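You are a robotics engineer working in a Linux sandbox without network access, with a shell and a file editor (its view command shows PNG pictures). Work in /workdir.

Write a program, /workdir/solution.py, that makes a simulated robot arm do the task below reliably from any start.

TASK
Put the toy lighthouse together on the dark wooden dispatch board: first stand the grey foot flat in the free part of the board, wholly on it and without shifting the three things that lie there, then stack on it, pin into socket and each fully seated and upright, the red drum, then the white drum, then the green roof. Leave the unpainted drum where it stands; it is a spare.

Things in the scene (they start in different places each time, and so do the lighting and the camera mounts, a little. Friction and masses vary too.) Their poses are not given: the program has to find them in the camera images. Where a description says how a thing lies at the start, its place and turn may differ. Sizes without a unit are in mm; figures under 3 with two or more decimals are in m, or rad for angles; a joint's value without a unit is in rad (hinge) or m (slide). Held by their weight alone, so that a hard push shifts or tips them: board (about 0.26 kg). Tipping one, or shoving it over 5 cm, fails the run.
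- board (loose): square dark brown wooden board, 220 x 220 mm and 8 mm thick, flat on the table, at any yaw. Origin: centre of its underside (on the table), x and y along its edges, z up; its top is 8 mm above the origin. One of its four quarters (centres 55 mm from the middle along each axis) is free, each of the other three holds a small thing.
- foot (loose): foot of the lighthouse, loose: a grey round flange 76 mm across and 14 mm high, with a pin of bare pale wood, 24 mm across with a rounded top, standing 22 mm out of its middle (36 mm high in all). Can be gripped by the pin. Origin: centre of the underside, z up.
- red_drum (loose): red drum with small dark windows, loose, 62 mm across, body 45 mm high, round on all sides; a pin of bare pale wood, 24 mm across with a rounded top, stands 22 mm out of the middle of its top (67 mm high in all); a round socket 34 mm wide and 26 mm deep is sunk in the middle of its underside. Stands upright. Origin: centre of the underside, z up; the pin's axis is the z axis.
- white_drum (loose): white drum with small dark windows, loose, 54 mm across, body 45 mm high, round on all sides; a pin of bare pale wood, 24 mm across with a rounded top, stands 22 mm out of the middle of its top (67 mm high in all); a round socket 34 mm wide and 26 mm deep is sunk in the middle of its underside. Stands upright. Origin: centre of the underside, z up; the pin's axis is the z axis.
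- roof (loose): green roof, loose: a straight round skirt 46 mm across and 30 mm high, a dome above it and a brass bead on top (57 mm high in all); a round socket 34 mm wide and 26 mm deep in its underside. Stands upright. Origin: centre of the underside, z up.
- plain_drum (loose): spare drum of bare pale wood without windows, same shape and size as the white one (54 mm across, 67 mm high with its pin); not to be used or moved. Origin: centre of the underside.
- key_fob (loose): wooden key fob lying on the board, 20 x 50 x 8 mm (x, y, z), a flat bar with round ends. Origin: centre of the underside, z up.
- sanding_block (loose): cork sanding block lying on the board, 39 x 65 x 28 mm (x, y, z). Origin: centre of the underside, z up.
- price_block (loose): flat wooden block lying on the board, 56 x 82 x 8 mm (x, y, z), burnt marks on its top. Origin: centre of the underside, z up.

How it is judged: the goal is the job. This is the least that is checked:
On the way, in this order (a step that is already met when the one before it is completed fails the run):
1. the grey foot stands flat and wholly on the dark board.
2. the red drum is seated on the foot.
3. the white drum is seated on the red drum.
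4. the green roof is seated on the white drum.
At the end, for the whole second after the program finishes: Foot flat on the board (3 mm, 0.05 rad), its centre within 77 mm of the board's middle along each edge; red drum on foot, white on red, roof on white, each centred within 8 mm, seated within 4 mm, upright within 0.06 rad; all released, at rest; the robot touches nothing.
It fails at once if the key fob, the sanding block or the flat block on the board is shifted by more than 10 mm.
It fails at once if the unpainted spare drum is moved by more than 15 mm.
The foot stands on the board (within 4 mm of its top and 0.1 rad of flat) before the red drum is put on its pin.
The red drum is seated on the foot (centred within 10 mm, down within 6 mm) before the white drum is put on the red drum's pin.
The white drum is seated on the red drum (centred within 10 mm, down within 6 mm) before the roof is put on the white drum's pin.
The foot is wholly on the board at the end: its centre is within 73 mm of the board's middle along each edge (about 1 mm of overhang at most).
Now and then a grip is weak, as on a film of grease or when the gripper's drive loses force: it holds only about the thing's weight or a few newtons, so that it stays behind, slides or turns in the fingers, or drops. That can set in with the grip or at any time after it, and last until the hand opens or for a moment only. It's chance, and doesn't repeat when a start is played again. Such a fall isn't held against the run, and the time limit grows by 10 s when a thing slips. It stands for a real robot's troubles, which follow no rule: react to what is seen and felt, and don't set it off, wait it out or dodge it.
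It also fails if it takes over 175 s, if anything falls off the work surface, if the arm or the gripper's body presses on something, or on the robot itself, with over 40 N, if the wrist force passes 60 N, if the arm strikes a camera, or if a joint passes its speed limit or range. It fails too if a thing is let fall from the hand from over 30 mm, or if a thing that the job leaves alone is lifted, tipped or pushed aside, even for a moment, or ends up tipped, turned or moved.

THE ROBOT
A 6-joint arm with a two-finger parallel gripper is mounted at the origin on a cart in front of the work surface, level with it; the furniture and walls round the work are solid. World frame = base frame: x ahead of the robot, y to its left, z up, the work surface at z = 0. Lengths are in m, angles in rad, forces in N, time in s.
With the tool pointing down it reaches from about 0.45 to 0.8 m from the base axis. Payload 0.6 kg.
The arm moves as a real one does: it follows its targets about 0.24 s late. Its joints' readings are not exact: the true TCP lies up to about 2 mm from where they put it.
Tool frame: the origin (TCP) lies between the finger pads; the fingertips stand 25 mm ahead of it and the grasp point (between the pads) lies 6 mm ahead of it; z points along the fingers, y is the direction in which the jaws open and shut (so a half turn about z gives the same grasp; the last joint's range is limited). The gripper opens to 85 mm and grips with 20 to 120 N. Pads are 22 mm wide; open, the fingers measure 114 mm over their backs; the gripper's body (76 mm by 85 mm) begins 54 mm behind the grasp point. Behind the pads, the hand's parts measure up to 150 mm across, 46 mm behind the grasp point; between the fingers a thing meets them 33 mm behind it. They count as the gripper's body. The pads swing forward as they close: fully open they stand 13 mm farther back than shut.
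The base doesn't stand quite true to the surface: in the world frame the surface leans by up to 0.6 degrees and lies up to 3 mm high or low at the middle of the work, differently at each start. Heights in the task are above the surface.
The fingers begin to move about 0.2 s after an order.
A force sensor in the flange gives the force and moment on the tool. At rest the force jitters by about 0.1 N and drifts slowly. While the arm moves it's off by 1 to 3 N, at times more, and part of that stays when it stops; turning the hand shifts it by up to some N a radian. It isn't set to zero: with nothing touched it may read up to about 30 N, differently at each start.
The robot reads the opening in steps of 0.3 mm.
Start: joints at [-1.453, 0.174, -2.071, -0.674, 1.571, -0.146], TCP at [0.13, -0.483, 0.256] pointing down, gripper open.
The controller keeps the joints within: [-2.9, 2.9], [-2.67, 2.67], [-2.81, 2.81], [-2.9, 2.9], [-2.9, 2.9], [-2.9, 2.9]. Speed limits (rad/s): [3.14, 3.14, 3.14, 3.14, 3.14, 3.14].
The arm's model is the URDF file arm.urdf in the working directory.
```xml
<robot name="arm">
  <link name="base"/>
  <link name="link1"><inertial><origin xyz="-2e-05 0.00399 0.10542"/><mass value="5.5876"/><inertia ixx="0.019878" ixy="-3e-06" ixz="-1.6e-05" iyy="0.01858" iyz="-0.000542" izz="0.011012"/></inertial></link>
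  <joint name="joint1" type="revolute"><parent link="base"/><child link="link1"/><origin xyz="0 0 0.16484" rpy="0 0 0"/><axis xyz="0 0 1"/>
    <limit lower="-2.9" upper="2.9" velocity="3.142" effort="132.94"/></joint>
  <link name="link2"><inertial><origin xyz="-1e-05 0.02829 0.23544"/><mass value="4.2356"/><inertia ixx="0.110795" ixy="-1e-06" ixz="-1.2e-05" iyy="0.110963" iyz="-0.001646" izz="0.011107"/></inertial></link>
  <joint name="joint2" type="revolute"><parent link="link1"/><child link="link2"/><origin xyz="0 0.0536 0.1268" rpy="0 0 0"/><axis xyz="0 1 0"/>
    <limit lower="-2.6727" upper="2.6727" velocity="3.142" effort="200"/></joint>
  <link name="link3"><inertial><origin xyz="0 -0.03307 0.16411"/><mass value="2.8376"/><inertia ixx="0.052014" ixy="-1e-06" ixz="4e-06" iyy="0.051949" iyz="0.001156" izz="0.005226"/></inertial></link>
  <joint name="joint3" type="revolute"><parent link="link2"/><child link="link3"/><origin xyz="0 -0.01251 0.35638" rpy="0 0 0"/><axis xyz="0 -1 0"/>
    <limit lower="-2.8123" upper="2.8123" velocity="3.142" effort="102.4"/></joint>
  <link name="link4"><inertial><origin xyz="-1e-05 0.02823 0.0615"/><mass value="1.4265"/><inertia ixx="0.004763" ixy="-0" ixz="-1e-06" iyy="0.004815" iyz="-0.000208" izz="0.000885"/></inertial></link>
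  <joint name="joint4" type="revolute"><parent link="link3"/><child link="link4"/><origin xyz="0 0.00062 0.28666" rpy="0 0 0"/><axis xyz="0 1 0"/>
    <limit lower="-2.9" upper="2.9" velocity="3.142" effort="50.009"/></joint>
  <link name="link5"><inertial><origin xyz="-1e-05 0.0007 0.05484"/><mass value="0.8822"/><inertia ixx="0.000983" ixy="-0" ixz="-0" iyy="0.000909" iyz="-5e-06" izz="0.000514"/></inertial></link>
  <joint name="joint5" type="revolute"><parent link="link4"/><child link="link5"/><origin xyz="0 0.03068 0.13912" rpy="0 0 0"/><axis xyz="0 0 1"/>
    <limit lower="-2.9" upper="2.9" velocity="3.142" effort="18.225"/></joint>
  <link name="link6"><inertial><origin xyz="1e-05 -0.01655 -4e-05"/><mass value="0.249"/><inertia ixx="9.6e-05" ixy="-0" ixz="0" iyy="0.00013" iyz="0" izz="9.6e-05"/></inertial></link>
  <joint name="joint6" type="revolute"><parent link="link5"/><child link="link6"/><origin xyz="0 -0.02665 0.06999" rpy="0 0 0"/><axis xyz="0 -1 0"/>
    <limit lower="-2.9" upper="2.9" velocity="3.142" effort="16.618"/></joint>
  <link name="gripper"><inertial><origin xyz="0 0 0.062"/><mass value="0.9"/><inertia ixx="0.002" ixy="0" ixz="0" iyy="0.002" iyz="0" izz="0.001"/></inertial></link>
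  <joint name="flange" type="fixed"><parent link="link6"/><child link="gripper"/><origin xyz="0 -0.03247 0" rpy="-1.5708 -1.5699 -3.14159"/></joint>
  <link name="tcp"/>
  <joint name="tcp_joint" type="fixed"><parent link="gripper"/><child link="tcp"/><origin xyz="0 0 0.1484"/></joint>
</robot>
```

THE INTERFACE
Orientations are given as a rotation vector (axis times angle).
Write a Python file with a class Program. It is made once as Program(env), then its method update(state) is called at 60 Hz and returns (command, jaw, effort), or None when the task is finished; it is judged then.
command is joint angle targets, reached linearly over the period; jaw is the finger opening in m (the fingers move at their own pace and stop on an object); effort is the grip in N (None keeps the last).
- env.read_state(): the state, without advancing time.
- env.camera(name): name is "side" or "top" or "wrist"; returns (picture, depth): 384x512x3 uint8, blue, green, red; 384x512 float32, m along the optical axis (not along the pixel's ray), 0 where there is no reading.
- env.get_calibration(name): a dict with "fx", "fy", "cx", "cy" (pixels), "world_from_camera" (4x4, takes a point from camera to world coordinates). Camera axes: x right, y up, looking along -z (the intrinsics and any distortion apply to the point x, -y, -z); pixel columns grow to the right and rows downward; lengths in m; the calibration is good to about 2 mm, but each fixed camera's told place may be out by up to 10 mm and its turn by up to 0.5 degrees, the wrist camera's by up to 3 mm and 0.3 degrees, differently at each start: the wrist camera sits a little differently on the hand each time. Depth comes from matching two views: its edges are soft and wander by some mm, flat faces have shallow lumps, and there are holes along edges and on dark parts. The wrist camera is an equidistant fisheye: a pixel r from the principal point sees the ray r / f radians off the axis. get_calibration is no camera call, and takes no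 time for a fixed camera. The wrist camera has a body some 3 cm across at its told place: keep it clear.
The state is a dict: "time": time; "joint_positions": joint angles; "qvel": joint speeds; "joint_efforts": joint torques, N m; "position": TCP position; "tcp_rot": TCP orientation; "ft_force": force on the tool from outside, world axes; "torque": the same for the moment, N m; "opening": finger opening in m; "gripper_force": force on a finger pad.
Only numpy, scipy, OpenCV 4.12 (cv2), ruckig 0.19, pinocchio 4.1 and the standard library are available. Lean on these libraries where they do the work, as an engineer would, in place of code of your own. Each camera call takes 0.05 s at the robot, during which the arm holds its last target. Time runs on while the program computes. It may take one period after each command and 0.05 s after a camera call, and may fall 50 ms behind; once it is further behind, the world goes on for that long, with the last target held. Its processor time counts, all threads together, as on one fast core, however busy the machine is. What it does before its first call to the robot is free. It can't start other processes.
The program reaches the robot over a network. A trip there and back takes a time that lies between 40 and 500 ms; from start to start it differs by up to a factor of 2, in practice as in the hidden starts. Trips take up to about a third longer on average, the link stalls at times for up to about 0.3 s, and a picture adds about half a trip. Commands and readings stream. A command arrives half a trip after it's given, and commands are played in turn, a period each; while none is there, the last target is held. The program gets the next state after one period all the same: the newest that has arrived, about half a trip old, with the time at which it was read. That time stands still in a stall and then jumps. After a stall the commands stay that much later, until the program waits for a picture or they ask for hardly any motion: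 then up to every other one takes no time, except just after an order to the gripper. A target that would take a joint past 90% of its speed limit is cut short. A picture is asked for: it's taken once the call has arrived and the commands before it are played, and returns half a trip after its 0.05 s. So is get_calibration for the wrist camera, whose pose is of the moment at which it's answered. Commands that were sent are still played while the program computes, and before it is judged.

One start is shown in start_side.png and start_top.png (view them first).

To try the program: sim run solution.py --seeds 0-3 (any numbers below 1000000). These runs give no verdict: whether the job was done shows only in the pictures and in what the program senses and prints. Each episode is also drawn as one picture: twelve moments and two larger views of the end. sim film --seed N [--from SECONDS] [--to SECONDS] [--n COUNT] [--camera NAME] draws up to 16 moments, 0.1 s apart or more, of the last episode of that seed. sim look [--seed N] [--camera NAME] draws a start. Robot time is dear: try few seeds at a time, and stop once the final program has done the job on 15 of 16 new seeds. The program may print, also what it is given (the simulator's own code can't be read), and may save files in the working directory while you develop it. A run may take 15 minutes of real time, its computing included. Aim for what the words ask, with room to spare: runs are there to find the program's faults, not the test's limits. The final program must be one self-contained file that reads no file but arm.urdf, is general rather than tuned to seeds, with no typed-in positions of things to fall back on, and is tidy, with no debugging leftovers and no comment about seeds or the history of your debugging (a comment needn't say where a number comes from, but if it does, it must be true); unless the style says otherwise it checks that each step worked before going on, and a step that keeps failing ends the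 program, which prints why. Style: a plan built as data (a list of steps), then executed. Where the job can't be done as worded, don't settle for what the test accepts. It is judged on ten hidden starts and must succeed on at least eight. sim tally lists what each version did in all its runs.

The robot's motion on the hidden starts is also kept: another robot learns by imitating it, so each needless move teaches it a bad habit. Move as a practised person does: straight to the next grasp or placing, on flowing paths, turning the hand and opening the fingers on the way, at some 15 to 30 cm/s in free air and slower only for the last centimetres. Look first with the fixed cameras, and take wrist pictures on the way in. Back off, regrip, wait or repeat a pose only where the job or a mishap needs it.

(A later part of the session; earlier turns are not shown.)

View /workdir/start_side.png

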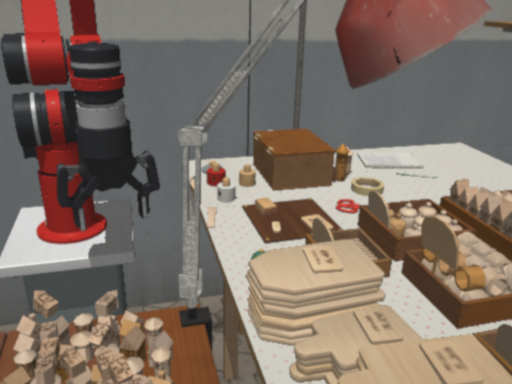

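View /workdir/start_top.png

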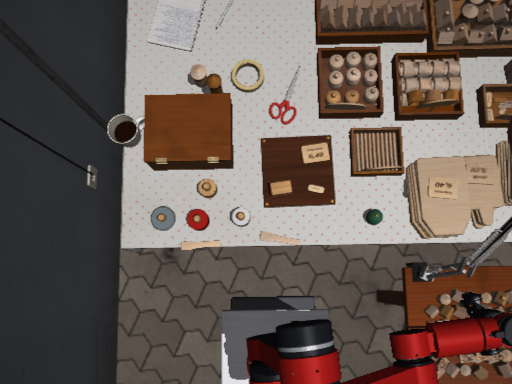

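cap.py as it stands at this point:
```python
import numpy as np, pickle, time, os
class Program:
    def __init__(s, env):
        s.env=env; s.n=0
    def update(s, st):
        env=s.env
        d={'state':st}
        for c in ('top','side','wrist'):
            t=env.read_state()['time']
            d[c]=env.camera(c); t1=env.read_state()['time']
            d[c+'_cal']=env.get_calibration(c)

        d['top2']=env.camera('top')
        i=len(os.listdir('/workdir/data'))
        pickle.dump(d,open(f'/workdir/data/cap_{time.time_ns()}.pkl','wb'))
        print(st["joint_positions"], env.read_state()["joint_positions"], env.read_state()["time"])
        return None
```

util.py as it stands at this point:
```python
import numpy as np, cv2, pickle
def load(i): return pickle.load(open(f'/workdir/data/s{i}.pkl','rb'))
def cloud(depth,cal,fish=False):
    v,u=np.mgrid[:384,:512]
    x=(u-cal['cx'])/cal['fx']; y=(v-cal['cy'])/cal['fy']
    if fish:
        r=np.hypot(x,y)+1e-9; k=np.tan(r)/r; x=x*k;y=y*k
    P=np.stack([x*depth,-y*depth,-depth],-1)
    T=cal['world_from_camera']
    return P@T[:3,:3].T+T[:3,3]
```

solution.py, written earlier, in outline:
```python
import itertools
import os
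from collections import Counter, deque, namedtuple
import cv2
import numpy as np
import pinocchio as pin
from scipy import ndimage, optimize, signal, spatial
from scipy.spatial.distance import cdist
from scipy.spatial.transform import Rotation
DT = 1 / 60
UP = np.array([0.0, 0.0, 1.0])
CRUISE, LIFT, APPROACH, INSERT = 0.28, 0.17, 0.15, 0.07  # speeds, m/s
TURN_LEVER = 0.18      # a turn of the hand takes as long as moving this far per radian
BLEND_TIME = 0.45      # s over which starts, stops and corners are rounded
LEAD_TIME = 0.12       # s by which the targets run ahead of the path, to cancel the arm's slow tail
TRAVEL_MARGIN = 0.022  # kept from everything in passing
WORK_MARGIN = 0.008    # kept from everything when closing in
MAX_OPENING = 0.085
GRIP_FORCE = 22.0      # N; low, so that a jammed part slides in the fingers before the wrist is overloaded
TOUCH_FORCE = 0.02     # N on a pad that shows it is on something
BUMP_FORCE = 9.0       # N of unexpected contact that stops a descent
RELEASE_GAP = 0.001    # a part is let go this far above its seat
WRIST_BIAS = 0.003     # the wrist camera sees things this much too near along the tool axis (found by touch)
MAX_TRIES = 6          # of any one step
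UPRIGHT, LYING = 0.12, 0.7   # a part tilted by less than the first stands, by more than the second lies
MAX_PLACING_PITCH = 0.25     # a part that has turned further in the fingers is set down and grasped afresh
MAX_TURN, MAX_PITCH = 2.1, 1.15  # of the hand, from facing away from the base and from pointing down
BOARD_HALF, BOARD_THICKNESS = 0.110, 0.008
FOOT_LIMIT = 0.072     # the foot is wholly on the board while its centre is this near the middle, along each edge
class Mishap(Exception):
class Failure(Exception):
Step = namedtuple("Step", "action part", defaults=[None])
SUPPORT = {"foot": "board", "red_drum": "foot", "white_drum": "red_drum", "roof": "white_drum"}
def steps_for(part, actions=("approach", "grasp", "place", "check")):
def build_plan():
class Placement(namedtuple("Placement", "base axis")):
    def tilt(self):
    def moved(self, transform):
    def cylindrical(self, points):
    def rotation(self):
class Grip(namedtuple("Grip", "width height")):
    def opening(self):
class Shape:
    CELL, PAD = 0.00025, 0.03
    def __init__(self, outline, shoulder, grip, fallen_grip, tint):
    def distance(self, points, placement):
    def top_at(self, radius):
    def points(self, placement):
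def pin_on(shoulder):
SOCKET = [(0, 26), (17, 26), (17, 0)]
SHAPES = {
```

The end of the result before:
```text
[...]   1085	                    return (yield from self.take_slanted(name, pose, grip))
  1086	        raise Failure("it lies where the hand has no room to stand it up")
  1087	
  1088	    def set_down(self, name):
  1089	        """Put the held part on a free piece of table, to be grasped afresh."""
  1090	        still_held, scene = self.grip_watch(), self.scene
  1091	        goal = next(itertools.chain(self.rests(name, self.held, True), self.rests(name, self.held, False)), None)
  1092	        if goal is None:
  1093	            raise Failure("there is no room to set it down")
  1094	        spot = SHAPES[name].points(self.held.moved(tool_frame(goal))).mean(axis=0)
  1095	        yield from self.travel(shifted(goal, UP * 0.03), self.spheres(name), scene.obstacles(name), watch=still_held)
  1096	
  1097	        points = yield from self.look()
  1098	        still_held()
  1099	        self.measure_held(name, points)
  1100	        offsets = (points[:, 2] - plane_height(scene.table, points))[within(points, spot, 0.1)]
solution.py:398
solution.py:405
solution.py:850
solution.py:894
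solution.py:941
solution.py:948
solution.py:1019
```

```bash
cd /workdir; sed -n '140,420p' solution.py
```

```bash
cd /workdir; sed -n '538,872p' solution.py
```

```text
SHAPES = {
    "foot": Shape([(0, 0), (38, 0), (38, 10), (34, 14), *pin_on(14)], shoulder=14,
                  grip=(24, 44), fallen_grip=(76, 6), tint=(-0.35, 0.0, 0.0)),
    "red_drum": Shape([*SOCKET, (31, 0), (31, 45), *pin_on(45)], shoulder=45,
                      grip=(62, 42), fallen_grip=(62, 23), tint=(-1.0, 1.2, 0.1)),
    "white_drum": Shape([*SOCKET, (27, 0), (27, 45), *pin_on(45)], shoulder=45,
                        grip=(54, 42), fallen_grip=(54, 23), tint=(-0.05, 0.0, 0.0)),
    "plain_drum": Shape([*SOCKET, (27, 0), (27, 45), *pin_on(45)], shoulder=45,
                        grip=(54, 42), fallen_grip=(54, 23), tint=(-0.3, 0.2, 0.35)),
    "roof": Shape([*SOCKET, (23, 0), (23, 30), (19, 40), (11, 47), (4, 50), (4, 55), (0, 57)], shoulder=30,
                  grip=(46, 33), fallen_grip=(46, 21), tint=(-1.1, -0.5, 0.25)),
}


# -------------------------------------------------------------------------------------------------------- perception

def apply(transform, points):
    return points @ transform[:3, :3].T + transform[:3, 3]


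def thin(points, count):
    return points[::max(1, len(points) // count)]


def within(points, centre, radius):
    return np.linalg.norm(points[:, :2] - centre[:2], axis=1) < radius


class Camera:
    def __init__(self, calibration, fisheye):
        rows, columns = np.mgrid[:384, :512]
        x, y = (columns - calibration["cx"]) / calibration["fx"], (rows - calibration["cy"]) / calibration["fy"]
        angle = np.hypot(x, y) + 1e-9
        stretch = np.tan(angle) / angle if fisheye else 1.0
        self.rays = np.dstack([x * stretch, -y * stretch, -np.ones_like(x)]).astype(np.float32)
        self.pose = calibration["world_from_camera"]

    def cloud(self, depth, pose):
        """The point seen by each pixel, and which of them are sound: not holes, nor smeared across an edge."""
        sound = (depth > 0) & (cv2.dilate(depth, None) - cv2.erode(depth, None) < 0.05 * depth)
        return cv2.transform(self.rays * depth[..., None], pose[:3]), sound


def fit_plane(points, tolerances):
    """Coefficients of z = a x + b y + c for the level that most of the points lie on."""
    terms = np.c_[points[:, :2], np.ones(len(points))]
    plane = np.array([0, 0, np.median(points[:, 2])])
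    for tolerance in tolerances:
        near = np.abs(points[:, 2] - terms @ plane) < tolerance
        plane = np.linalg.lstsq(terms[near], points[near, 2], rcond=None)[0]
    return plane


def plane_height(plane, points):
    return points[..., :2] @ plane[:2] + plane[2]


def tint_of(colour):
    """Log brightness, redness and yellowness of a colour (blue, green, red) taken relative to the tablecloth's."""
    blue, green, red = np.moveaxis(np.log(colour + 0.03), -1, 0)
    return np.stack([(blue + green + red) / 3, red - green, green - blue], axis=-1)


class Grid:
    """Square cells over the part of the table that the hand can come near."""

    LOW, HIGH = np.array([0.27, -0.66]), np.array([0.93, 0.66])

    def __init__(self, cell):
        self.cell = cell
        self.shape = tuple(np.round((self.HIGH - self.LOW) / cell).astype(int))
        self.centres = self.LOW + (np.dstack(np.indices(self.shape)) + 0.5) * cell

    @classmethod
    def covers(cls, points):
        return np.all((points[..., :2] > cls.LOW + 0.005) & (points[..., :2] < cls.HIGH - 0.005), axis=-1)

    def index(self, points):
        return np.ravel_multi_index(((points[:, :2] - self.LOW) / self.cell).astype(int).T, self.shape)

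    def total(self, points, values=None):
        return np.bincount(self.index(points), values, np.prod(self.shape)).reshape(self.shape).astype(np.float32)

    def mean(self, points, values):
        """Smoothed mean of each column of values over the cells."""
        count = cv2.GaussianBlur(self.total(points), (5, 5), 0.8) + 1e-6
        return np.dstack([cv2.GaussianBlur(self.total(points, v), (5, 5), 0.8) / count for v in values.T])

    def highest(self, points):
        top = np.full(np.prod(self.shape), -1.0)
        np.maximum.at(top, self.index(points), points[:, 2])
        return top.reshape(self.shape)

    def columns(self, points):
        """One point (x, y, greatest z) for each cell that holds any."""
        top = self.highest(points)
        return np.dstack([self.centres, top])[top > -1]


FINE, COARSE = Grid(0.003), Grid(0.01)


def find_standing_part(shape, heights, colours):
    """The place in the height and colour maps that looks most like the part, and how badly it matches."""
    steps = np.arange(-18, 19) * FINE.cell
    radius = np.hypot(*np.meshgrid(steps, steps))
    template = cv2.GaussianBlur(shape.top_at(radius), (0, 0), 1.3)
    window = (radius < shape.radius + 0.014).astype(float)
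    window /= window.sum()
    square_error = (cv2.filter2D(heights ** 2, -1, window) - 2 * cv2.filter2D(heights, -1, window * template)
                    + np.sum(window * template ** 2))
    form = square_error / np.sum(window * (template - np.sum(window * template)) ** 2)
    face = ((radius > 0.012) & (radius < shape.radius - 0.006)).astype(float)
    tint = tint_of(np.maximum(cv2.filter2D(colours, -1, face / face.sum()), 0))
    cost = form + np.sum(((tint - shape.tint) / [0.8, 0.5, 0.3]) ** 2, axis=-1)
    cost[np.linalg.norm(FINE.centres, axis=-1) > 0.8] = np.inf
    best = np.unravel_index(np.argmin(cost), cost.shape)
    return FINE.centres[best], cost[best]


class Board:
    """The board's place (x, y, yaw) and top face, with the foot's spot in the board's own frame."""

    def __init__(self, place, top):
        self.place, self.top, self.spot = np.array(place), top.copy(), np.zeros(2)

    def local(self, points, place=None):
        x, y, yaw = self.place if place is None else place
        return (points[..., :2] - [x, y]) @ pin.rpy.rpyToMatrix(0, 0, yaw)[:2, :2]

    def outside(self, points, place=None):
        return np.abs(self.local(points, place)).max(axis=-1) - BOARD_HALF

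    def seat(self):
        xy = self.place[:2] + pin.rpy.rpyToMatrix(0, 0, self.place[2])[:2, :2] @ self.spot
        return np.r_[xy, plane_height(self.top, xy)]

    def choose_spot(self, things):
        """Put the spot near a quarter's centre, with room both to the things on the board and to the edges."""
        steps = np.arange(-0.064, 0.065, 0.002)
        spots = np.dstack(np.meshgrid(steps, steps)).reshape(-1, 2)
        gap = spatial.KDTree(self.local(things)).query(spots)[0] - SHAPES["foot"].radius
        room = np.minimum(gap, FOOT_LIMIT - np.abs(spots).max(axis=1))
        if room.max() < 0.004:
            raise Failure("there is no free place for the foot on the board")
        off_centre = np.linalg.norm(np.abs(spots) - BOARD_HALF / 2, axis=1)
        self.spot = spots[np.argmax(np.minimum(room, 0.016) - 0.05 * off_centre)]

    def measure(self, points):
        """Correct the place from a wrist picture: fit the top face, then the outline halfway down the edge."""
        points = points[np.abs(points[:, 2] - plane_height(self.top, points)) < 0.015]
        outside = self.outside(points)
        face = points[(outside < -0.012) & (points[:, 2] < plane_height(self.top, points) + 0.005)]
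        if len(face) < 2000:
            raise Mishap("the board is not in the wrist picture")
        self.top = fit_plane(thin(face, 3000), (0.004, 0.003, 0.002, 0.002))
        halfway = np.abs(points[:, 2] - plane_height(self.top, points) + BOARD_THICKNESS / 2) < 0.001
        edge = thin(points[halfway & (np.abs(outside) < 0.015)], 300)
        prior = self.place

        def residuals(place):
            return np.r_[self.outside(edge, place), (place - prior) * [0.3, 0.3, 0.1]] * 1000

        self.place = optimize.least_squares(residuals, prior, loss="cauchy", f_scale=2, x_scale=[1, 1, 10]).x


def find_board(table, heights, colours):
    """The dark brown square lying flat, and the points of the paler things on it."""
    tint = tint_of(colours)
    brown = (tint[..., 0] < -0.6) & (tint[..., 1] > 0.2) & (heights < 0.02)
    brown = cv2.morphologyEx(brown.astype(np.uint8), cv2.MORPH_OPEN, np.ones((4, 4)))
    labels, _ = ndimage.label(brown)
    for label in 1 + np.argsort(-np.bincount(labels.ravel())[1:])[:4]:
        centre, size, angle = cv2.minAreaRect(FINE.centres[labels == label].astype(np.float32))
        if np.abs(np.array(size) - 2 * BOARD_HALF).max() < 0.02:
            board = Board([*centre, np.radians(angle)], table + [0, 0, BOARD_THICKNESS])
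            inside = board.outside(FINE.centres) < -0.006
            pale = inside & (tint[..., 0] > np.median(tint[inside, 0]) + 0.5)
            return board, FINE.centres[cv2.morphologyEx(pale.astype(np.uint8), cv2.MORPH_OPEN, None) > 0]
    raise Failure("the board is not in the top picture")


Fit = namedtuple("Fit", "placement matched share")


def fit_shape(shape, points, guess, scales=(4.0, 1.0)):
    """Settle the part on the points around a guess; scales (mm) say how far off a point may be and still pull."""
    placement = guess
    for scale in scales:
        near = thin(points[shape.distance(points, placement) < 0.003 + 0.002 * scale], 500)
        if len(near) < 60:
            return Fit(guess, 0, 0.0)
        across, middle = placement.rotation()[:, :2], placement.base + placement.axis * shape.shoulder

        def varied(change, start=placement.axis, across=across, middle=middle):
            axis = start + across @ change[3:] / 30
            axis /= np.linalg.norm(axis)
            return Placement(middle + change[:3] / 1000 - axis * shape.shoulder, axis)

        solution = optimize.least_squares(lambda change: shape.distance(near, varied(change)) * 1000, np.zeros(5),
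                                          loss="cauchy", f_scale=scale, ftol=1e-3, max_nfev=12)
        placement = varied(solution.x)
    distance = shape.distance(points, placement)
    matched = np.sum(np.abs(distance) < 0.002)
    return Fit(placement, matched, matched / max(1, np.sum(distance < 0.005)))


def is_good(fit):
    return fit.matched > 500 and fit.share > 0.75


def ranked(shape, points, guesses):
    """The guesses, those first whose surface passes through most points and that have fewest buried in them."""
    points = thin(points, 250)
    distances = np.array([shape.distance(points, guess) for guess in guesses])
    scores = np.sum(np.abs(distances) < 0.003, axis=1) - np.sum(distances < -0.004, axis=1)
    return [guesses[index] for index in np.argsort(-scores)]


def measure_standing(shape, points, guess, spread):
    """Fit a part that stands on the table within spread of the guess."""
    points = points[within(points, guess.base, shape.radius + spread + 0.015)]
    low = points[np.abs(points[:, 2] - guess.base[2]) < 0.02, 2]
    if len(low) < 100:
        return Fit(guess, 0, 0.0)
    level = np.percentile(low, 25)
    points = points[(points[:, 2] > level + 0.005) & (points[:, 2] < level + shape.height + 0.01)]
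    steps = np.arange(-spread, spread + 1e-6, 0.006)
    guesses = [Placement(np.r_[guess.base[:2] + [dx, dy], level], UP) for dx in steps for dy in steps]
    return fit_shape(shape, points, ranked(shape, points, guesses)[0])


class Sight:
    """The directions and ranges of a picture's points from the camera."""

    def __init__(self, points, eye):
        self.eye, self.ranges = eye, np.linalg.norm(points - eye, axis=1)
        self.directions = spatial.KDTree((points - eye) / self.ranges[:, None], balanced_tree=False)

    def sees_through(self, points):
        """The share of the points that lie in space which the picture shows to be empty."""
        ranges = np.linalg.norm(points - self.eye, axis=1)
        miss, nearest = self.directions.query((points - self.eye) / ranges[:, None])
        return np.mean((miss < 0.01) & (self.ranges[nearest] > ranges + 0.005))


def measure_anyhow(shape, points, patch, sight, table):
    """Fit a part in any attitude to the points, given a patch of them that lies on it."""
    centre, top = patch.mean(axis=0), np.percentile(patch[:, 2], 99.5)
    offsets = [np.array([dx, dy, 0]) for dx in (-0.01, 0, 0.01) for dy in (-0.01, 0, 0.01)]

    def guess_along(axis):
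        rise = shape.points(Placement(np.zeros(3), axis))[:, 2].max()
        base = np.r_[centre[:2] - axis[:2] * shape.shoulder * 0.6, top - rise]
        return ranked(shape, patch, [Placement(base + offset, axis) for offset in offsets])[0]

    def possible(fit):
        solid = shape.core @ fit.placement.rotation().T + fit.placement.base
        return is_good(fit) and sight.sees_through(solid) < 0.04 and np.all(solid[:, 2] > plane_height(table, solid) - 0.003)

    standing = fit_shape(shape, points, guess_along(UP))
    if possible(standing) and standing.placement.tilt < UPRIGHT and standing.share > 0.95:
        return standing.placement
    guesses = [guess_along(Rotation.from_euler("yz", [tilt, turn]).apply(UP))
               for tilt in (0.6, np.pi / 2, 2.2, 2.7) for turn in np.linspace(0, 2 * np.pi, 12, endpoint=False)]
    fits = [standing] + [fit_shape(shape, points, guess, (5.0, 2.5, 1.0)) for guess in ranked(shape, patch, guesses)[:8]]
    best = max(fits, key=lambda fit: fit.matched).placement
    # The best may be end for end, or off by the thickness of the socket's wall.
    retries = [Placement(best.base + best.axis * shape.shoulder, -best.axis)]
    retries += [Placement(best.base + side * 0.006 * across, best.axis)
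                for across in best.rotation().T[:2] for side in (-1, 1)]
    fits += [fit_shape(shape, points, guess, (2.5, 1.0)) for guess in retries]
    return max(filter(possible, fits), key=lambda fit: fit.matched * fit.share, default=Fit(None, 0, 0.0)).placement


class Scene:
    """What is known of the table: its plane, the board, the parts, and all else as columns (x, y, top z)."""

    def __init__(self, picture, cloud, sound):
        self.tall = cloud[sound & (cloud[..., 2] > 0.16)]
        seen = sound & Grid.covers(cloud) & (cloud[..., 2] > -0.03)
```

```text
    return frame


def shifted(pose, offset):
    return pose + np.r_[offset, 0, 0]


def upright_pitch(held):
    """The pitch of the hand at which a held part is upright; a lean too slight to measure is left alone."""
    pitch = np.arctan2(-held.axis[0], -held.axis[2])
    return pitch if abs(pitch) > 0.06 else 0.0


def pose_holding(held, base, yaw, pitch):
    """The hand pose that has the underside of the held part at base."""
    pose = np.array([0, 0, 0, yaw, pitch])
    return shifted(pose, base - apply(tool_frame(pose), held.base))


def resting_pose(shape, held, spot, yaw, pitch):
    """The hand pose that has the held part over the spot, as low as the part and the fingertips allow."""
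    pose = np.array([0, 0, 0, yaw, pitch])
    skin, fingers = shape.points(held.moved(tool_frame(pose))), hand_spheres(shape.fallen_grip.width)[:2]
    lowest = min(skin[:, 2].min() - 2 * RELEASE_GAP,
                 np.min(apply(tool_frame(pose), fingers[:, :3])[:, 2] - fingers[:, 3]) - 0.007)
    return shifted(pose, spot - np.r_[skin[:, :2].mean(axis=0), lowest])


def viewpoint(spot, yaw, height):
    """An upright hand pose within easy reach from which the wrist camera looks at the spot."""
    bearing = np.arctan2(spot[1], spot[0])
    yaw = bearing + np.clip(yaw - bearing, -MAX_TURN, MAX_TURN)
    xy = spot[:2] - 0.025 * np.array([np.cos(yaw), np.sin(yaw)])
    return np.r_[xy * np.clip(np.linalg.norm(xy), 0.43, 0.76) / np.linalg.norm(xy), height, yaw, 0]


def hand_spheres(opening):
    """Spheres (x, y, z, radius) in the tool frame that cover the hand and its camera."""
    half = opening / 2
    back = 0.013 * (opening / MAX_OPENING) ** 2
    finger = [(0, half + 0.007, 0.014 - back, 0.012), (0, half + 0.007, -0.004 - back, 0.014),
              (0, half + 0.014, -0.024 - back, 0.019), (0, 0.030 + 0.35 * half + 0.012, -0.046, 0.019),
              (0, 0.055, -0.070, 0.020), (0, 0.020, -0.075, 0.032)]
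    body = [(0, 0, -0.095, 0.048), (0, 0, -0.140, 0.048), (0, 0, -0.200, 0.055),
            (0.055, -0.015, -0.120, 0.022), (0.085, -0.023, -0.117, 0.026)]
    return np.array(finger + [(x, -y, z, r) for x, y, z, r in finger] + body)


def sphere_centres(poses, spheres):
    """World positions of the spheres, indexed by pose and sphere."""
    return np.array([apply(tool_frame(pose), spheres[:, :3]) for pose in poses])


def columns_near(centres, columns):
    """Level distances from each centre to the columns around them, and the tops of those columns."""
    flat = centres.reshape(-1, 3)[:, :2]
    near = np.all((columns[:, :2] > flat.min(axis=0) - 0.08) & (columns[:, :2] < flat.max(axis=0) + 0.08), axis=1)
    return cdist(flat, columns[near, :2]).reshape(*centres.shape[:-1], near.sum()), columns[near, 2]


def clearance(centres, radii, columns):
    """The least gap between a set of spheres and the columns."""
    level, tops = columns_near(centres, columns)
    above = np.maximum(centres[..., 2:] - tops, 0)
    return (np.sqrt(np.min(level ** 2 + above ** 2, axis=-1, initial=1.0)) - radii).min(axis=-1)


def lowest_heights(poses, spheres, columns, table, margin):
    """The lowest z at which each pose keeps the spheres a margin away from the columns and the table."""
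    centres, reach = sphere_centres(poses, spheres), spheres[:, 3] + margin
    level, tops = columns_near(centres, columns)
    need = plane_height(table, centres) + reach
    pose, sphere, column = np.nonzero(level < reach[:, None])
    np.maximum.at(need, (pose, sphere), tops[column] + np.sqrt(reach[sphere] ** 2 - level[pose, sphere, column] ** 2))
    return poses[:, 2] + (need - centres[..., 2]).max(axis=1)


def span(changes):
    return np.linalg.norm(changes * [1, 1, 1, TURN_LEVER, TURN_LEVER], axis=-1)


def timed_path(start, legs):
    """One pose per period along legs of (pose, speed), with the start, the corners and the stop rounded."""
    poses = np.array([start, *(pose for pose, _ in legs)])
    times = np.r_[0, np.cumsum(span(np.diff(poses, axis=0)) / [speed for _, speed in legs] + 1e-6)]
    window = signal.windows.hann(round(BLEND_TIME / DT) + 2)[1:-1]
    ticks = np.arange(2 - len(window), np.ceil(times[-1] / DT) + len(window)) * DT
    return np.array([np.convolve(np.interp(ticks, times, column), window / window.sum(), "valid")
                     for column in poses.T]).T


class Arm:
    """Turns hand poses into joint targets, and holds the newest state."""

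    def __init__(self):
        urdf = os.path.join(os.path.dirname(os.path.abspath(__file__)), "arm.urdf")
        self.model = pin.buildModelFromUrdf(urdf if os.path.exists(urdf) else "arm.urdf")
        self.data = self.model.createData()
        self.tcp = self.model.getFrameId("tcp")
        self.state = self.pose = self.joints = self.command = None
        self.velocity = np.zeros(5)
        self.jaw = MAX_OPENING

    def start(self, state):
        self.state = state
        rotation = self.frame()[:3, :3]
        self.pose = np.r_[state["position"], np.arctan2(rotation[1, 0], rotation[0, 0]), -np.arcsin(rotation[2, 0])]
        self.command = self.joints = self.solve(self.pose, state["joint_positions"])

    def frame(self):
        return pin.SE3(pin.exp3(self.state["tcp_rot"]), self.state["position"]).homogeneous

    def solve(self, pose, joints):
        """The joint angles for the pose that are nearest to the given ones."""
        target = pin.SE3(tool_frame(pose))
        for _ in range(10):
            pin.framesForwardKinematics(self.model, self.data, joints)
            error = pin.log6(self.data.oMf[self.tcp].actInv(target)).vector
            if np.abs(error).max() < 1e-6 and np.all(np.abs(joints) < self.model.upperPositionLimit - 0.08):
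                return joints
            jacobian = pin.computeFrameJacobian(self.model, self.data, joints, self.tcp)
            joints = joints + jacobian.T @ np.linalg.solve(jacobian @ jacobian.T + 1e-6 * np.eye(6), error)
        raise Failure(f"the arm cannot reach {pose[:3].round(3)}")

    def can_reach(self, poses, obstacles):
        """Whether the arm can run through the poses in turn, and then has its wrist clear of everything."""
        joints, start = self.joints, self.pose
        try:
            for goal in poses:
                for pose in np.linspace(start, goal, 3 + int(span(goal - start) / 0.03)):
                    joints = self.solve(pose, joints)
                    if abs(np.sin(joints[4])) < 0.35 or self.data.oMi[4].translation[2] < 0.11:
                        return False
                start = goal
                wrist = np.array([self.data.oMi[joint].translation for joint in (4, 5, 6)])
                if clearance(wrist, 0.065, obstacles) < 0.01:
                    return False
        except Failure:
            return False
        return True

    def aim(self, pose):
        joints = self.solve(pose, self.joints)
        self.command = joints + (joints - self.joints) * LEAD_TIME / DT
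        self.velocity = (pose - self.pose) / DT
        self.pose, self.joints = pose, joints

    def follow(self, legs, watch=None, jaw=None, jaw_before=0.0):
        """Run the legs, calling watch each period, and order the jaw some seconds before their end."""
        path = timed_path(self.pose, legs)
        for tick, pose in enumerate(path, 1):
            if watch:
                watch()
            if jaw is not None and (len(path) - tick) * DT <= jaw_before:
                self.jaw = jaw
            self.aim(pose)
            yield

    def hold(self, seconds, until=None):
        for _ in range(round(seconds / DT)):
            if until and until():
                return
            self.aim(self.pose)
            yield

    def stop(self):
        """Brake from free motion; from a descent, go straight back to just above where the hand was last seen."""
        if self.velocity[2] < -0.5 * np.linalg.norm(self.velocity[:3]) or self.pose[2] < self.state["position"][2]:
            path = np.linspace(self.pose, np.r_[self.pose[:2], self.state["position"][2] + 0.004, self.pose[3:]], 7)
        else:
            path = self.pose + np.cumsum(np.linspace(1, 0, 15))[:, None] * self.velocity * DT
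        for pose in path:
            self.aim(pose)
            yield
        yield from self.hold(0.2)


# ----------------------------------------------------------------------------------------------------------- the job

class Program:
    def __init__(self, env):
        self.env = env
        self.arm = Arm()
        self.top = Camera(env.get_calibration("top"), fisheye=False)
        self.wrist = Camera(env.get_calibration("wrist"), fisheye=True)
        self.arm.start(env.read_state())
        self.mount = np.linalg.inv(self.arm.frame()) @ self.wrist.pose
        self.mount[2, 3] += WRIST_BIAS
        self.scene = None
        self.held = None       # placement of the part in the hand, in the tool frame
        self.lifted = None     # height from which the hand may move sideways with it
        self.last_seen = None  # where to start looking for a lost part
        self.parked = True
        self.run = self.execute(build_plan())

    def update(self, state):
        if state["time"] >= self.arm.state["time"]:
            self.arm.state = state
        if next(self.run, "finished") == "finished":
            return None
        return self.arm.command, self.arm.jaw, GRIP_FORCE

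    def execute(self, plan):
        """Run the steps. A step may return further steps to run next; a mishap replaces a part's remaining steps."""
        plan, tries = deque(plan), Counter()
        while plan:
            step = plan.popleft()
            tries[step] += 1
            try:
                if tries[step] > MAX_TRIES:
                    raise Failure(f"this step has been tried {MAX_TRIES} times, and the part keeps going wrong")
                further = yield from getattr(self, step.action)(step.part)
            except Mishap as mishap:
                print(f"{self.arm.state['time']:.1f} s, {step.action} {step.part}: {mishap}.")
                yield from self.arm.stop()
                plan = deque(later for later in plan if later.part != step.part)
                further = [Step("recover", step.part)]
            except Failure as failure:
                print(f"Stopped at {step.action} {step.part or ''}: {failure}.")
                return
            plan.extendleft(reversed(further or []))
        print("The lighthouse is built.")

    # ---- seeing

    def look(self):
        """Points seen by the wrist camera, without those on the hand."""
        yield from self.arm.hold(0.1)
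        _, depth = self.env.camera("wrist")
        self.arm.state = self.env.read_state()
        cloud, sound = self.wrist.cloud(depth, self.mount)
        x, y, z = np.moveaxis(cloud, -1, 0)
        hand = (z < -0.035) | ((z < 0.026) & (np.abs(x) < 0.024) & (np.abs(y) > self.arm.state["opening"] / 2 - 0.004))
        return apply(self.arm.frame(), cloud[sound & ~hand & (z < 0.45)])

    def refit(self, name, points, guess, scales=(3.0, 1.0)):
        """Fit a part close to where it is expected, leaving out what it stands on."""
        shape = SHAPES[name]
        points = points[within(points, guess.base + guess.axis * shape.height / 2, 0.065)]
        return fit_shape(shape, points[guess.cylindrical(points)[1] > 0.004], guess, scales)

    def measure_held(self, name, points):
        """Find the part between the fingers; it may have slid, or turned about the line between the pads."""
        shape, frame = SHAPES[name], self.arm.frame()
        points = apply(np.linalg.inv(frame), points[within(points, frame[:3, 3], 0.09)])
        points = points[np.linalg.norm(points, axis=1) < 0.09]
        fit = fit_shape(shape, points[self.held.cylindrical(points)[1] > -0.01], self.held, (3.0, 1.0))
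        if not is_good(fit):
            axes = Rotation.from_rotvec(np.outer(np.arange(-1.6, 1.7, 0.2), [0, 1, 0])).apply(-UP)
            guesses = [Placement([0, 0, slid] - axis * height, axis) for axis in axes
                       for slid in (0.005, 0.013, 0.021) for height in np.arange(0.3, 1, 0.12) * shape.height]
            guesses = ranked(shape, points[np.linalg.norm(points, axis=1) < 0.065], guesses)
            fit = max((fit_shape(shape, points, guess) for guess in guesses[:4]), key=lambda f: f.matched * f.share)
        if not is_good(fit):
            raise Mishap("it cannot be made out between the fingers")
        self.held = fit.placement

    def measure_support(self, name, points):
        support = SUPPORT[name]
        if support == "board":
            self.scene.board.measure(points)
            self.scene.measured.add("board")
            return
        known = self.scene.parts[support]
        fit = self.refit(support, points[points[:, 2] < known.base[2] + SHAPES[support].height + 0.004], known)
        if not is_good(fit):
            raise Failure(f"the {support} is no longer in its place")
        self.scene.update(support, fit.placement)

    # ---- feeling

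    def grip_watch(self):
        width = self.arm.state["opening"]

        def watch():
            if abs(self.arm.state["opening"] - width) > 0.003 or self.arm.state["gripper_force"] < TOUCH_FORCE:
                self.last_seen = self.arm.state["position"].copy()
                raise Mishap("it slipped in the fingers")
        return watch

    def bump_watch(self, also=None):
        rest = self.arm.state["ft_force"].copy()

        def watch():
            if also:
                also()
            if np.linalg.norm(self.arm.state["ft_force"] - rest) > BUMP_FORCE:
                raise Mishap("the hand met something")
        return watch

    # ---- choosing poses and paths

    def spheres(self, name):
        """The hand as it is now, with the part if it is held."""
        if self.held is None:
            return hand_spheres(max(self.arm.jaw, self.arm.state["opening"]))
        skin = SHAPES[name].points(self.held)[::2]
        return np.r_[hand_spheres(self.arm.state["opening"]), np.c_[skin, np.full(len(skin), 0.002)]]

    def choose_yaw(self, position, opening, obstacles):
        """The upright hand pose at the position that has room and needs least turning."""
        bearing = np.arctan2(position[1], position[0])
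        yaw = bearing if self.parked else self.arm.pose[3]
        turns = np.r_[np.linspace(-MAX_TURN, MAX_TURN, 29), np.clip(yaw - bearing, -MAX_TURN, MAX_TURN)]
        poses, spheres = np.array([[*position, bearing + turn, 0] for turn in turns]), hand_spheres(opening)
        room = clearance(sphere_centres(poses, spheres), spheres[:, 3], obstacles)
        best = np.argmin(100 * np.maximum(0.02 - room, 0) + 0.3 * np.abs(poses[:, 3] - yaw) + 0.1 * np.abs(turns))
        if room[best] < 0:
            raise Failure("there is no room for the hand")
        return poses[best]

    def route(self, start, goal, spheres, obstacles, margin, speed):
        """Legs straight to the goal, lifted like a taut string over what is in the way; they end above it if need be."""
        count = 3 + int(span(goal - start) / 0.02)
        poses, along = np.linspace(start, goal, count), np.linspace(0, 1, count)
        heights = np.maximum(lowest_heights(poses, spheres, obstacles, self.scene.table, margin), poses[:, 2])
        corners = np.sort(spatial.ConvexHull(np.c_[np.r_[along, 0, 1], np.r_[heights, -1, -1]]).vertices)[:-2]
        poses[:, 2] = heights
        if max(abs(start[4]), abs(goal[4])) > 0.3:  # a slanted hand makes the wrist joints work much harder
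            speed = min(speed, APPROACH)
        return [(poses[corner], speed if corner else LIFT) for corner in corners]

    def leave_parking(self, goal):
        """Legs that draw the hand in and swing it round inside whatever stands tall between it and the goal."""
        start, tall = self.arm.pose, self.scene.tall
        first, last = np.arctan2(start[1], start[0]), np.arctan2(goal[1], goal[0])
        radii, bearings = np.hypot(tall[:, 0], tall[:, 1]), np.arctan2(tall[:, 1], tall[:, 0])
        between = (radii > 0.3) & (radii < 0.62) & (radii * np.sin(bearings - first) > 0.1) & (bearings < last)
        if between.sum() < 20:
            return []
        inner = np.clip(np.percentile(radii[between], 5) - 0.155, 0.33, np.hypot(*start[:2]))
        past = min(np.percentile(bearings[between], 95) + 0.2, last)
        legs = []
        for bearing in np.linspace(first + 0.1, max(past, last - 0.6), 8):
            beyond = max(bearing - past, 0)  # once past, spiral outwards and start down
```

```bash
cd /workdir; python3 - <<'E'
import pickle,glob,numpy as np,pinocchio as pin
np.set_printoptions(precision=1,suppress=True)
for f in sorted(glob.glob('runs/*.pkl'))[:12]:
    log=pickle.load(open(f,'rb'))['log']; log=[l for l in log if not l[3].startswith(('grasp','rec'))][::3]
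    F=np.array([l[0]['ft_force'] for l in log]); T=np.array([pin.exp3(l[0]['tcp_rot']).T@l[0]['ft_force'] for l in log])
    rng=lambda A:np.percentile(A,98,0)-np.percentile(A,2,0)
    print(f,'world',rng(F),'tool',rng(T),'mean',T.mean(0))
E
cat > cap.py <<'E'
import pickle, time
class Program:
    def __init__(s, env): s.env=env
    def update(s, st):
        d={'state':st,'top':s.env.camera('top'),'top_cal':s.env.get_calibration('top')}
        d['wrist_cal']=s.env.get_calibration('wrist')
        pickle.dump(d,open(f'/workdir/data/cap_{time.time_ns()}.pkl','wb'))
E
sim run cap.py --seeds 100-147 | tail -1; cd data; i=16; for f in $(ls cap_*.pkl); do mv $f s$i.pkl; i=$((i+1)); done; cd ..; OMP_NUM_THREADS=1 python3 t8.py
```

View /workdir/pics/a.png

```text
runs/151098529.pkl world [2.5 3.  4. ] tool [2.8 2.6 4. ] mean [ 1.  -1.   0.3]
runs/207953438.pkl world [6.1 9.8 8.5] tool [8.4 5.1 5.3] mean [ 2.7 -1.6  2.1]
runs/231841757.pkl world [6.4 6.6 5. ] tool [12.3 11.1 11.1] mean [-3.  -0.4 -0.3]
runs/337946728.pkl world [12.1 15.3  4.1] tool [6.  4.9 4.1] mean [-7.1 -1.6  8.8]
runs/364251249.pkl world [6.7 9.1 3.8] tool [11.5  9.8  3.8] mean [-2.3 -6.1 -0.6]
runs/415970693.pkl world [6.8 4.1 3.7] tool [4.  6.7 3.7] mean [-0.7  1.2  2. ]
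runs/54048592.pkl world [3.2 5.4 4. ] tool [13.5  9.2  4. ] mean [-2.8  8.3  1.7]
runs/571928776.pkl world [4.9 4.2 5.2] tool [5.8 5.6 5.2] mean [ 0.1 -1.9  7.5]
runs/574707442.pkl world [3.  2.9 3.7] tool [2.6 3.2 3.7] mean [ 0.8 -0.6  0.2]
runs/649549807.pkl world [7.  4.1 3.4] tool [4.4 7.  3.4] mean [-0.4  1.1  2.3]
runs/77898745.pkl world [3.9 9.7 4. ] tool [3.9 4.9 4. ] mean [ 2.5 -2.2  2.4]
runs/853010208.pkl world [2.4 4.1 3.5] tool [4.5 2.4 3.5] mean [0.6 0.7 7.7]
48 run
0 0.81s [0.17 0.15 0.06 0.14 0.13] [-56. -56.] 2923
1 0.89s [0.12 0.13 0.08 0.09 0.08] [54. 54.] 2956
2 1.03s [0.19 0.15 0.07 0.09 0.14] [-56. -56.] 2930
3 1.05s [0.21 0.22 0.04 0.12 0.13] [-56. -56.] 2996
4 1.11s [0.24 0.17 0.07 0.06 0.12] [-56.  54.] 2992
5 1.03s [0.21 0.26 0.06 0.16 0.18] [ 54. -56.] 2944
6 1.06s [0.15 0.12 0.11 0.15 0.25] [ 54. -56.] 2933
7 1.06s [0.11 0.23 0.06 0.12 0.14] [-56.  54.] 2940
8 1.08s [0.11 0.25 0.13 0.11 0.11] [-56. -56.] 2825
9 1.02s [0.17 0.25 0.12 0.12 0.09] [-56.  54.] 2924
10 1.05s [0.49 0.38 0.07 0.07 0.18] [-56.  54.] 2992
11 1.10s [0.14 0.14 0.06 0.09 0.12] [-56. -56.] 3024
12 1.01s [0.29 0.14 0.08 0.09 0.16] [-56. -56.] 2908
13 0.87s [0.16 0.18 0.09 0.07 0.24] [ 54. -56.] 2917
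14 0.82s [0.19 0.13 0.1  0.07 0.07] [-56.  54.] 2953
15 0.70s [0.13 0.4  0.07 0.1  0.4 ] [-56. -56.] 3029
16 0.84s [0.14 0.22 0.08 0.08 0.2 ] [ 54. -56.] 2919
17 0.79s [0.11 0.2  0.08 0.18 0.1 ] [-56.  54.] 2996
18 0.82s [0.18 0.4  0.06 0.09 0.43] [-56. -56.] 2878
19 0.84s [0.32 0.14 0.13 0.03 0.06] [54. 54.] 2855
20 0.83s [0.15 0.17 0.07 0.06 0.13] [-56. -56.] 2945
21 0.80s [0.09 0.28 0.06 0.15 0.11] [54. 54.] 2869
22 0.80s [0.18 0.21 0.17 0.42 0.12] [ 54. -56.] 2923
23 0.73s [0.35 0.23 0.06 0.1  0.14] [54. 54.] 2954
24 0.77s [0.17 0.19 0.07 0.11 0.13] [54. 54.] 3038
25 0.74s [0.14 0.14 0.05 0.08 0.08] [ 54. -56.] 2927
26 0.68s [0.17 0.2  0.07 0.06 0.07] [ 54. -56.] 2869
27 0.70s [0.3  0.11 0.07 0.06 0.11] [ 54. -56.] 2910
28 0.82s [0.23 0.26 0.09 0.21 0.12] [-56. -56.] 2953
29 0.85s [0.14 0.14 0.1  0.11 0.16] [54. 54.] 2907
30 0.84s [0.11 0.25 0.09 0.21 0.12] [54. 54.] 2942
31 0.83s [0.14 0.25 0.05 0.14 0.05] [-56.  54.] 2912
32 0.82s [0.12 0.17 0.06 0.29 0.24] [-56.  54.] 2976
33 0.82s [0.29 0.22 0.38 0.08 0.06] [-56. -56.] 2988
34 0.80s [0.26 0.29 0.1  0.18 0.1 ] [-56. -56.] 3024
35 0.69s [0.21 0.08 0.09 0.05 0.1 ] [-56. -56.] 2934
36 1.02s [0.13 0.27 0.07 0.12 0.07] [-56. -56.] 2930
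37 1.03s [0.59 0.5  0.08 0.12 0.25] [54. 54.] 2898
38 0.94s [0.2  0.09 0.1  0.16 0.52] [-56. -56.] 3057
39 0.83s [0.15 0.18 0.07 0.09 0.12] [-56. -56.] 2981
40 0.98s [0.15 0.2  0.07 0.09 0.17] [54. 54.] 2848
41 1.01s [0.15 0.49 0.19 0.08 0.53] [-56. -56.] 2974
42 0.92s [0.14 0.19 0.08 0.11 0.13] [-56.  54.] 2880
43 0.76s [0.16 0.1  0.1  0.06 0.06] [-56.  54.] 2986
44 0.71s [0.27 0.16 0.07 0.15 0.1 ] [ 54. -56.] 2919
45 0.74s [0.18 0.28 0.05 0.06 0.09] [54. 54.] 2931
46 0.97s [0.18 0.27 0.11 0.06 0.19] [-56. -56.] 2918
47 1.05s [0.13 0.1  0.08 0.13 0.16] [-56. -56.] 2955
48 1.02s [0.68 0.21 0.09 0.09 0.1 ] [-56.  54.] 2866
49 1.03s [0.27 0.41 0.1  0.07 0.3 ] [54. 54.] 2868
50 1.04s [0.15 0.14 0.1  0.09 0.12] [-56.  54.] 2863
51 1.05s [0.22 0.43 0.06 0.08 0.24] [-56.  54.] 2967
52 1.04s [0.14 0.27 0.07 0.08 0.12] [ 54. -56.] 2937
53 1.03s [0.1  0.27 0.09 0.15 0.06] [54. 54.] 3046
54 1.03s [0.12 0.7  0.1  0.13 0.54] [-56.  54.] 2899
55 1.03s [0.19 0.22 0.08 0.09 0.11] [-56. -56.] 2916
56 1.05s [0.27 0.16 0.16 0.04 0.14] [-56. -56.] 3009
57 1.05s [0.26 0.19 0.12 0.13 0.13] [-56. -56.] 2949
58 1.03s [0.18 0.17 0.12 0.05 0.21] [-56.  54.] 2979
59 1.03s [0.26 0.1  0.08 0.11 0.24] [54. 54.] 2959
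60 1.02s [0.15 0.24 0.12 0.11 0.33] [-56. -56.] 2997
61 1.07s [0.12 0.32 0.11 0.18 0.12] [-56. -56.] 2917
62 1.05s [0.12 0.21 0.1  0.13 0.24] [ 54. -56.] 2927
63 1.02s [0.1  0.2  0.06 0.1  0.11] [54. 54.] 2939
foot [-0.37 -0.03 -0.02] [-0.76 -0.07 -0.07] [-0.18  0.06  0.05]
red_drum [-1.01  1.17  0.13] [-1.28  0.83  0.06] [-0.7   1.32  0.21]
white_drum [-0.08  0.02  0.01] [-0.5  -0.03 -0.05] [0.06 0.05 0.06]
plain_drum [-0.34  0.19  0.34] [-0.74  0.04  0.23] [-0.19  0.27  0.42]
roof [-1.06 -0.49  0.23] [-1.3  -0.63  0.14] [-0.76 -0.26  0.34]
```

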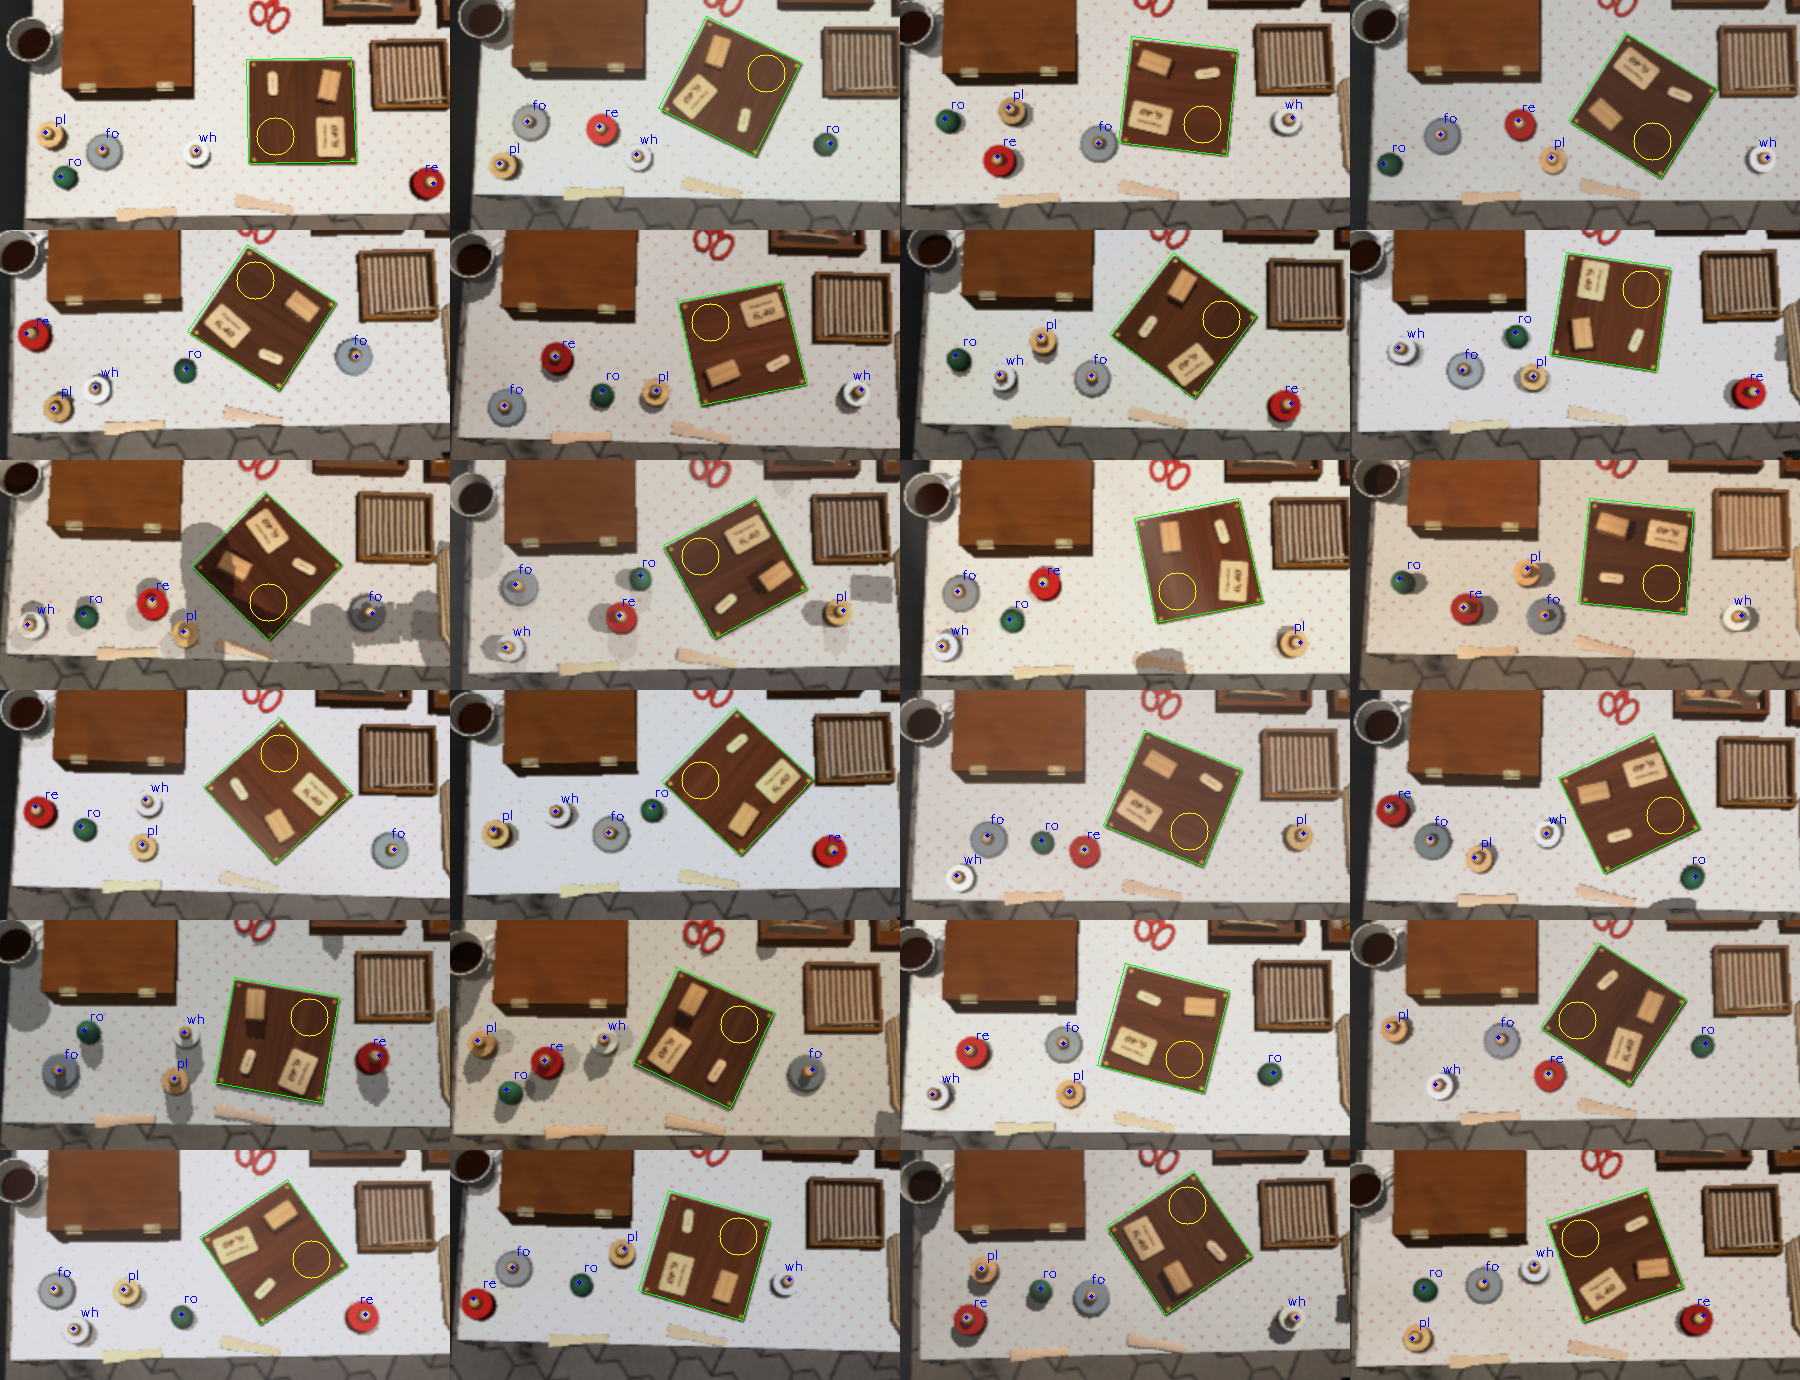

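```bash
cd /workdir; cat > t16.py <<'E'
from util import *
import solution as S, glob, inspect
np.set_printoptions(precision=2,suppress=True,linewidth=170)
src=inspect.getsource(S.find_standing_part).replace("    return FINE","    far=np.linalg.norm(FINE.centres-FINE.centres[best],axis=-1)>0.04; REC.append((cost[best],cost[far].min()))\n    return FINE"); S.REC=[]; exec(src,S.__dict__)
fb=S.find_board; Q=[]
def f(table,h,c):
    b,th=fb(table,h,c); t=S.tint_of(c); L=b.local(S.FINE.centres); ins=b.outside(S.FINE.centres)<-0.008; med=np.median(t[ins,0])
    top=cv2.morphologyEx(np.where(ins,t[...,0],med).astype(np.float32),cv2.MORPH_TOPHAT,np.ones((23,23)))
    core=lambda sx,sy:(abs(L[...,0]-sx*.055)<.035)&(abs(L[...,1]-sy*.055)<.035)
    Q.append((sorted(np.percentile(t[core(sx,sy),0],94)-med for sx in(-1,1) for sy in(-1,1))[:2],sorted(np.percentile(top[core(sx,sy)],94) for sx in(-1,1) for sy in(-1,1))[:2],np.percentile(t[ins,0],60),np.percentile(t[ins,1],25))); return b,th
S.find_board=f
class Env:
    def __init__(s,d): s.d=d
    def get_calibration(s,n): return s.d[n+'_cal']
    def read_state(s): return s.d['state']
    def camera(s,n): return s.d[n]
rooms=[];lamp=[];turns=[]
cl=S.clearance
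def c2(*a): r=cl(*a); c2.last=r; return r
S.clearance=c2
for i in range(64):
    d=load(i); p=S.Program(Env(d)); list(p.survey(None)); sc=p.scene; row=[]; ys=[]
    for n in S.SUPPORT:
        sh=S.SHAPES[n]; sp=S.hand_spheres(sh.grip.opening)
        for pos,ob in ((sc.parts[n].base,sc.obstacles(n)),(sc.seat(n),sc.obstacles(n,S.SUPPORT[n]))):
            g=p.choose_yaw(pos+S.UP*sh.grip.height,sh.grip.opening,ob); row.append(cl(S.sphere_centres([g],sp),sp[:,3],ob)[0]*1000)
            if p.parked:
                h=S.shifted(g,S.UP*0.075); legs=p.leave_parking(h); legs+=p.route(legs[-1][0],h,sp,sc.obstacles(),0.022,0.28); path=S.timed_path(p.arm.pose,legs)[::4]
                so=S.hand_spheres(0.085); C=S.sphere_centres(path,so); dist=(np.linalg.norm(C[...,:2]-[0.252,-0.447],axis=-1)-so[:,3]-0.02).min(1)
                t=sc.tall; r=np.hypot(t[:,0],t[:,1]); b=np.arctan2(t[:,1],t[:,0]); k=(r>.3)&(r<.62)&(r*np.sin(b+1.307)>.1)&(b<0)
                q=p.arm.joints; q3=0
                for x in path: q=p.arm.solve(x,q); q3=min(q3,q[2])
                lamp.append((dist[0]*1000,dist.min()*1000,dist[12:].min()*1000,k.sum(),np.hypot(*legs[0][0][:2])*1000,q3))
            else: ys.append(abs(g[3]-p.arm.pose[3]))
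            p.parked=False; p.arm.pose=g
        sc.parts[n]=S.Placement(sc.seat(n),S.UP)
    rooms.append(row); turns.append(sum(ys))
R=np.array(S.REC).reshape(64,5,2); print('margin',np.sort(R[...,1]-R[...,0],0)[:4],'worst best',R[...,0].max(0))
print('free abs',np.sort([q[0][0] for q in Q])[-4:],'occ abs',np.sort([q[0][1] for q in Q])[:4],'free tophat',np.sort([q[1][0] for q in Q])[-4:],'occ',np.sort([q[1][1] for q in Q])[:4],'bright',np.sort([q[2] for q in Q])[-3:],'red',np.sort([q[3] for q in Q])[:3])
print('rooms',np.sort(rooms,0)[:5]); print('lamp',np.min(lamp,0),np.max(lamp,0)); print('turns',np.percentile(turns,[10,50,75,90,100]))
E
python3 t16.py
```

```text
Traceback (most recent call last):
  File "/workdir/t16.py", line 26, in <module>
    g=p.choose_yaw(pos+S.UP*sh.grip.height,sh.grip.opening,ob); row.append(cl(S.sphere_centres([g],sp),sp[:,3],ob)[0]*1000)
  File "/workdir/solution.py", line 846, in choose_yaw
    raise Failure("there is no room for the hand")
solution.Failure: there is no room for the hand
```

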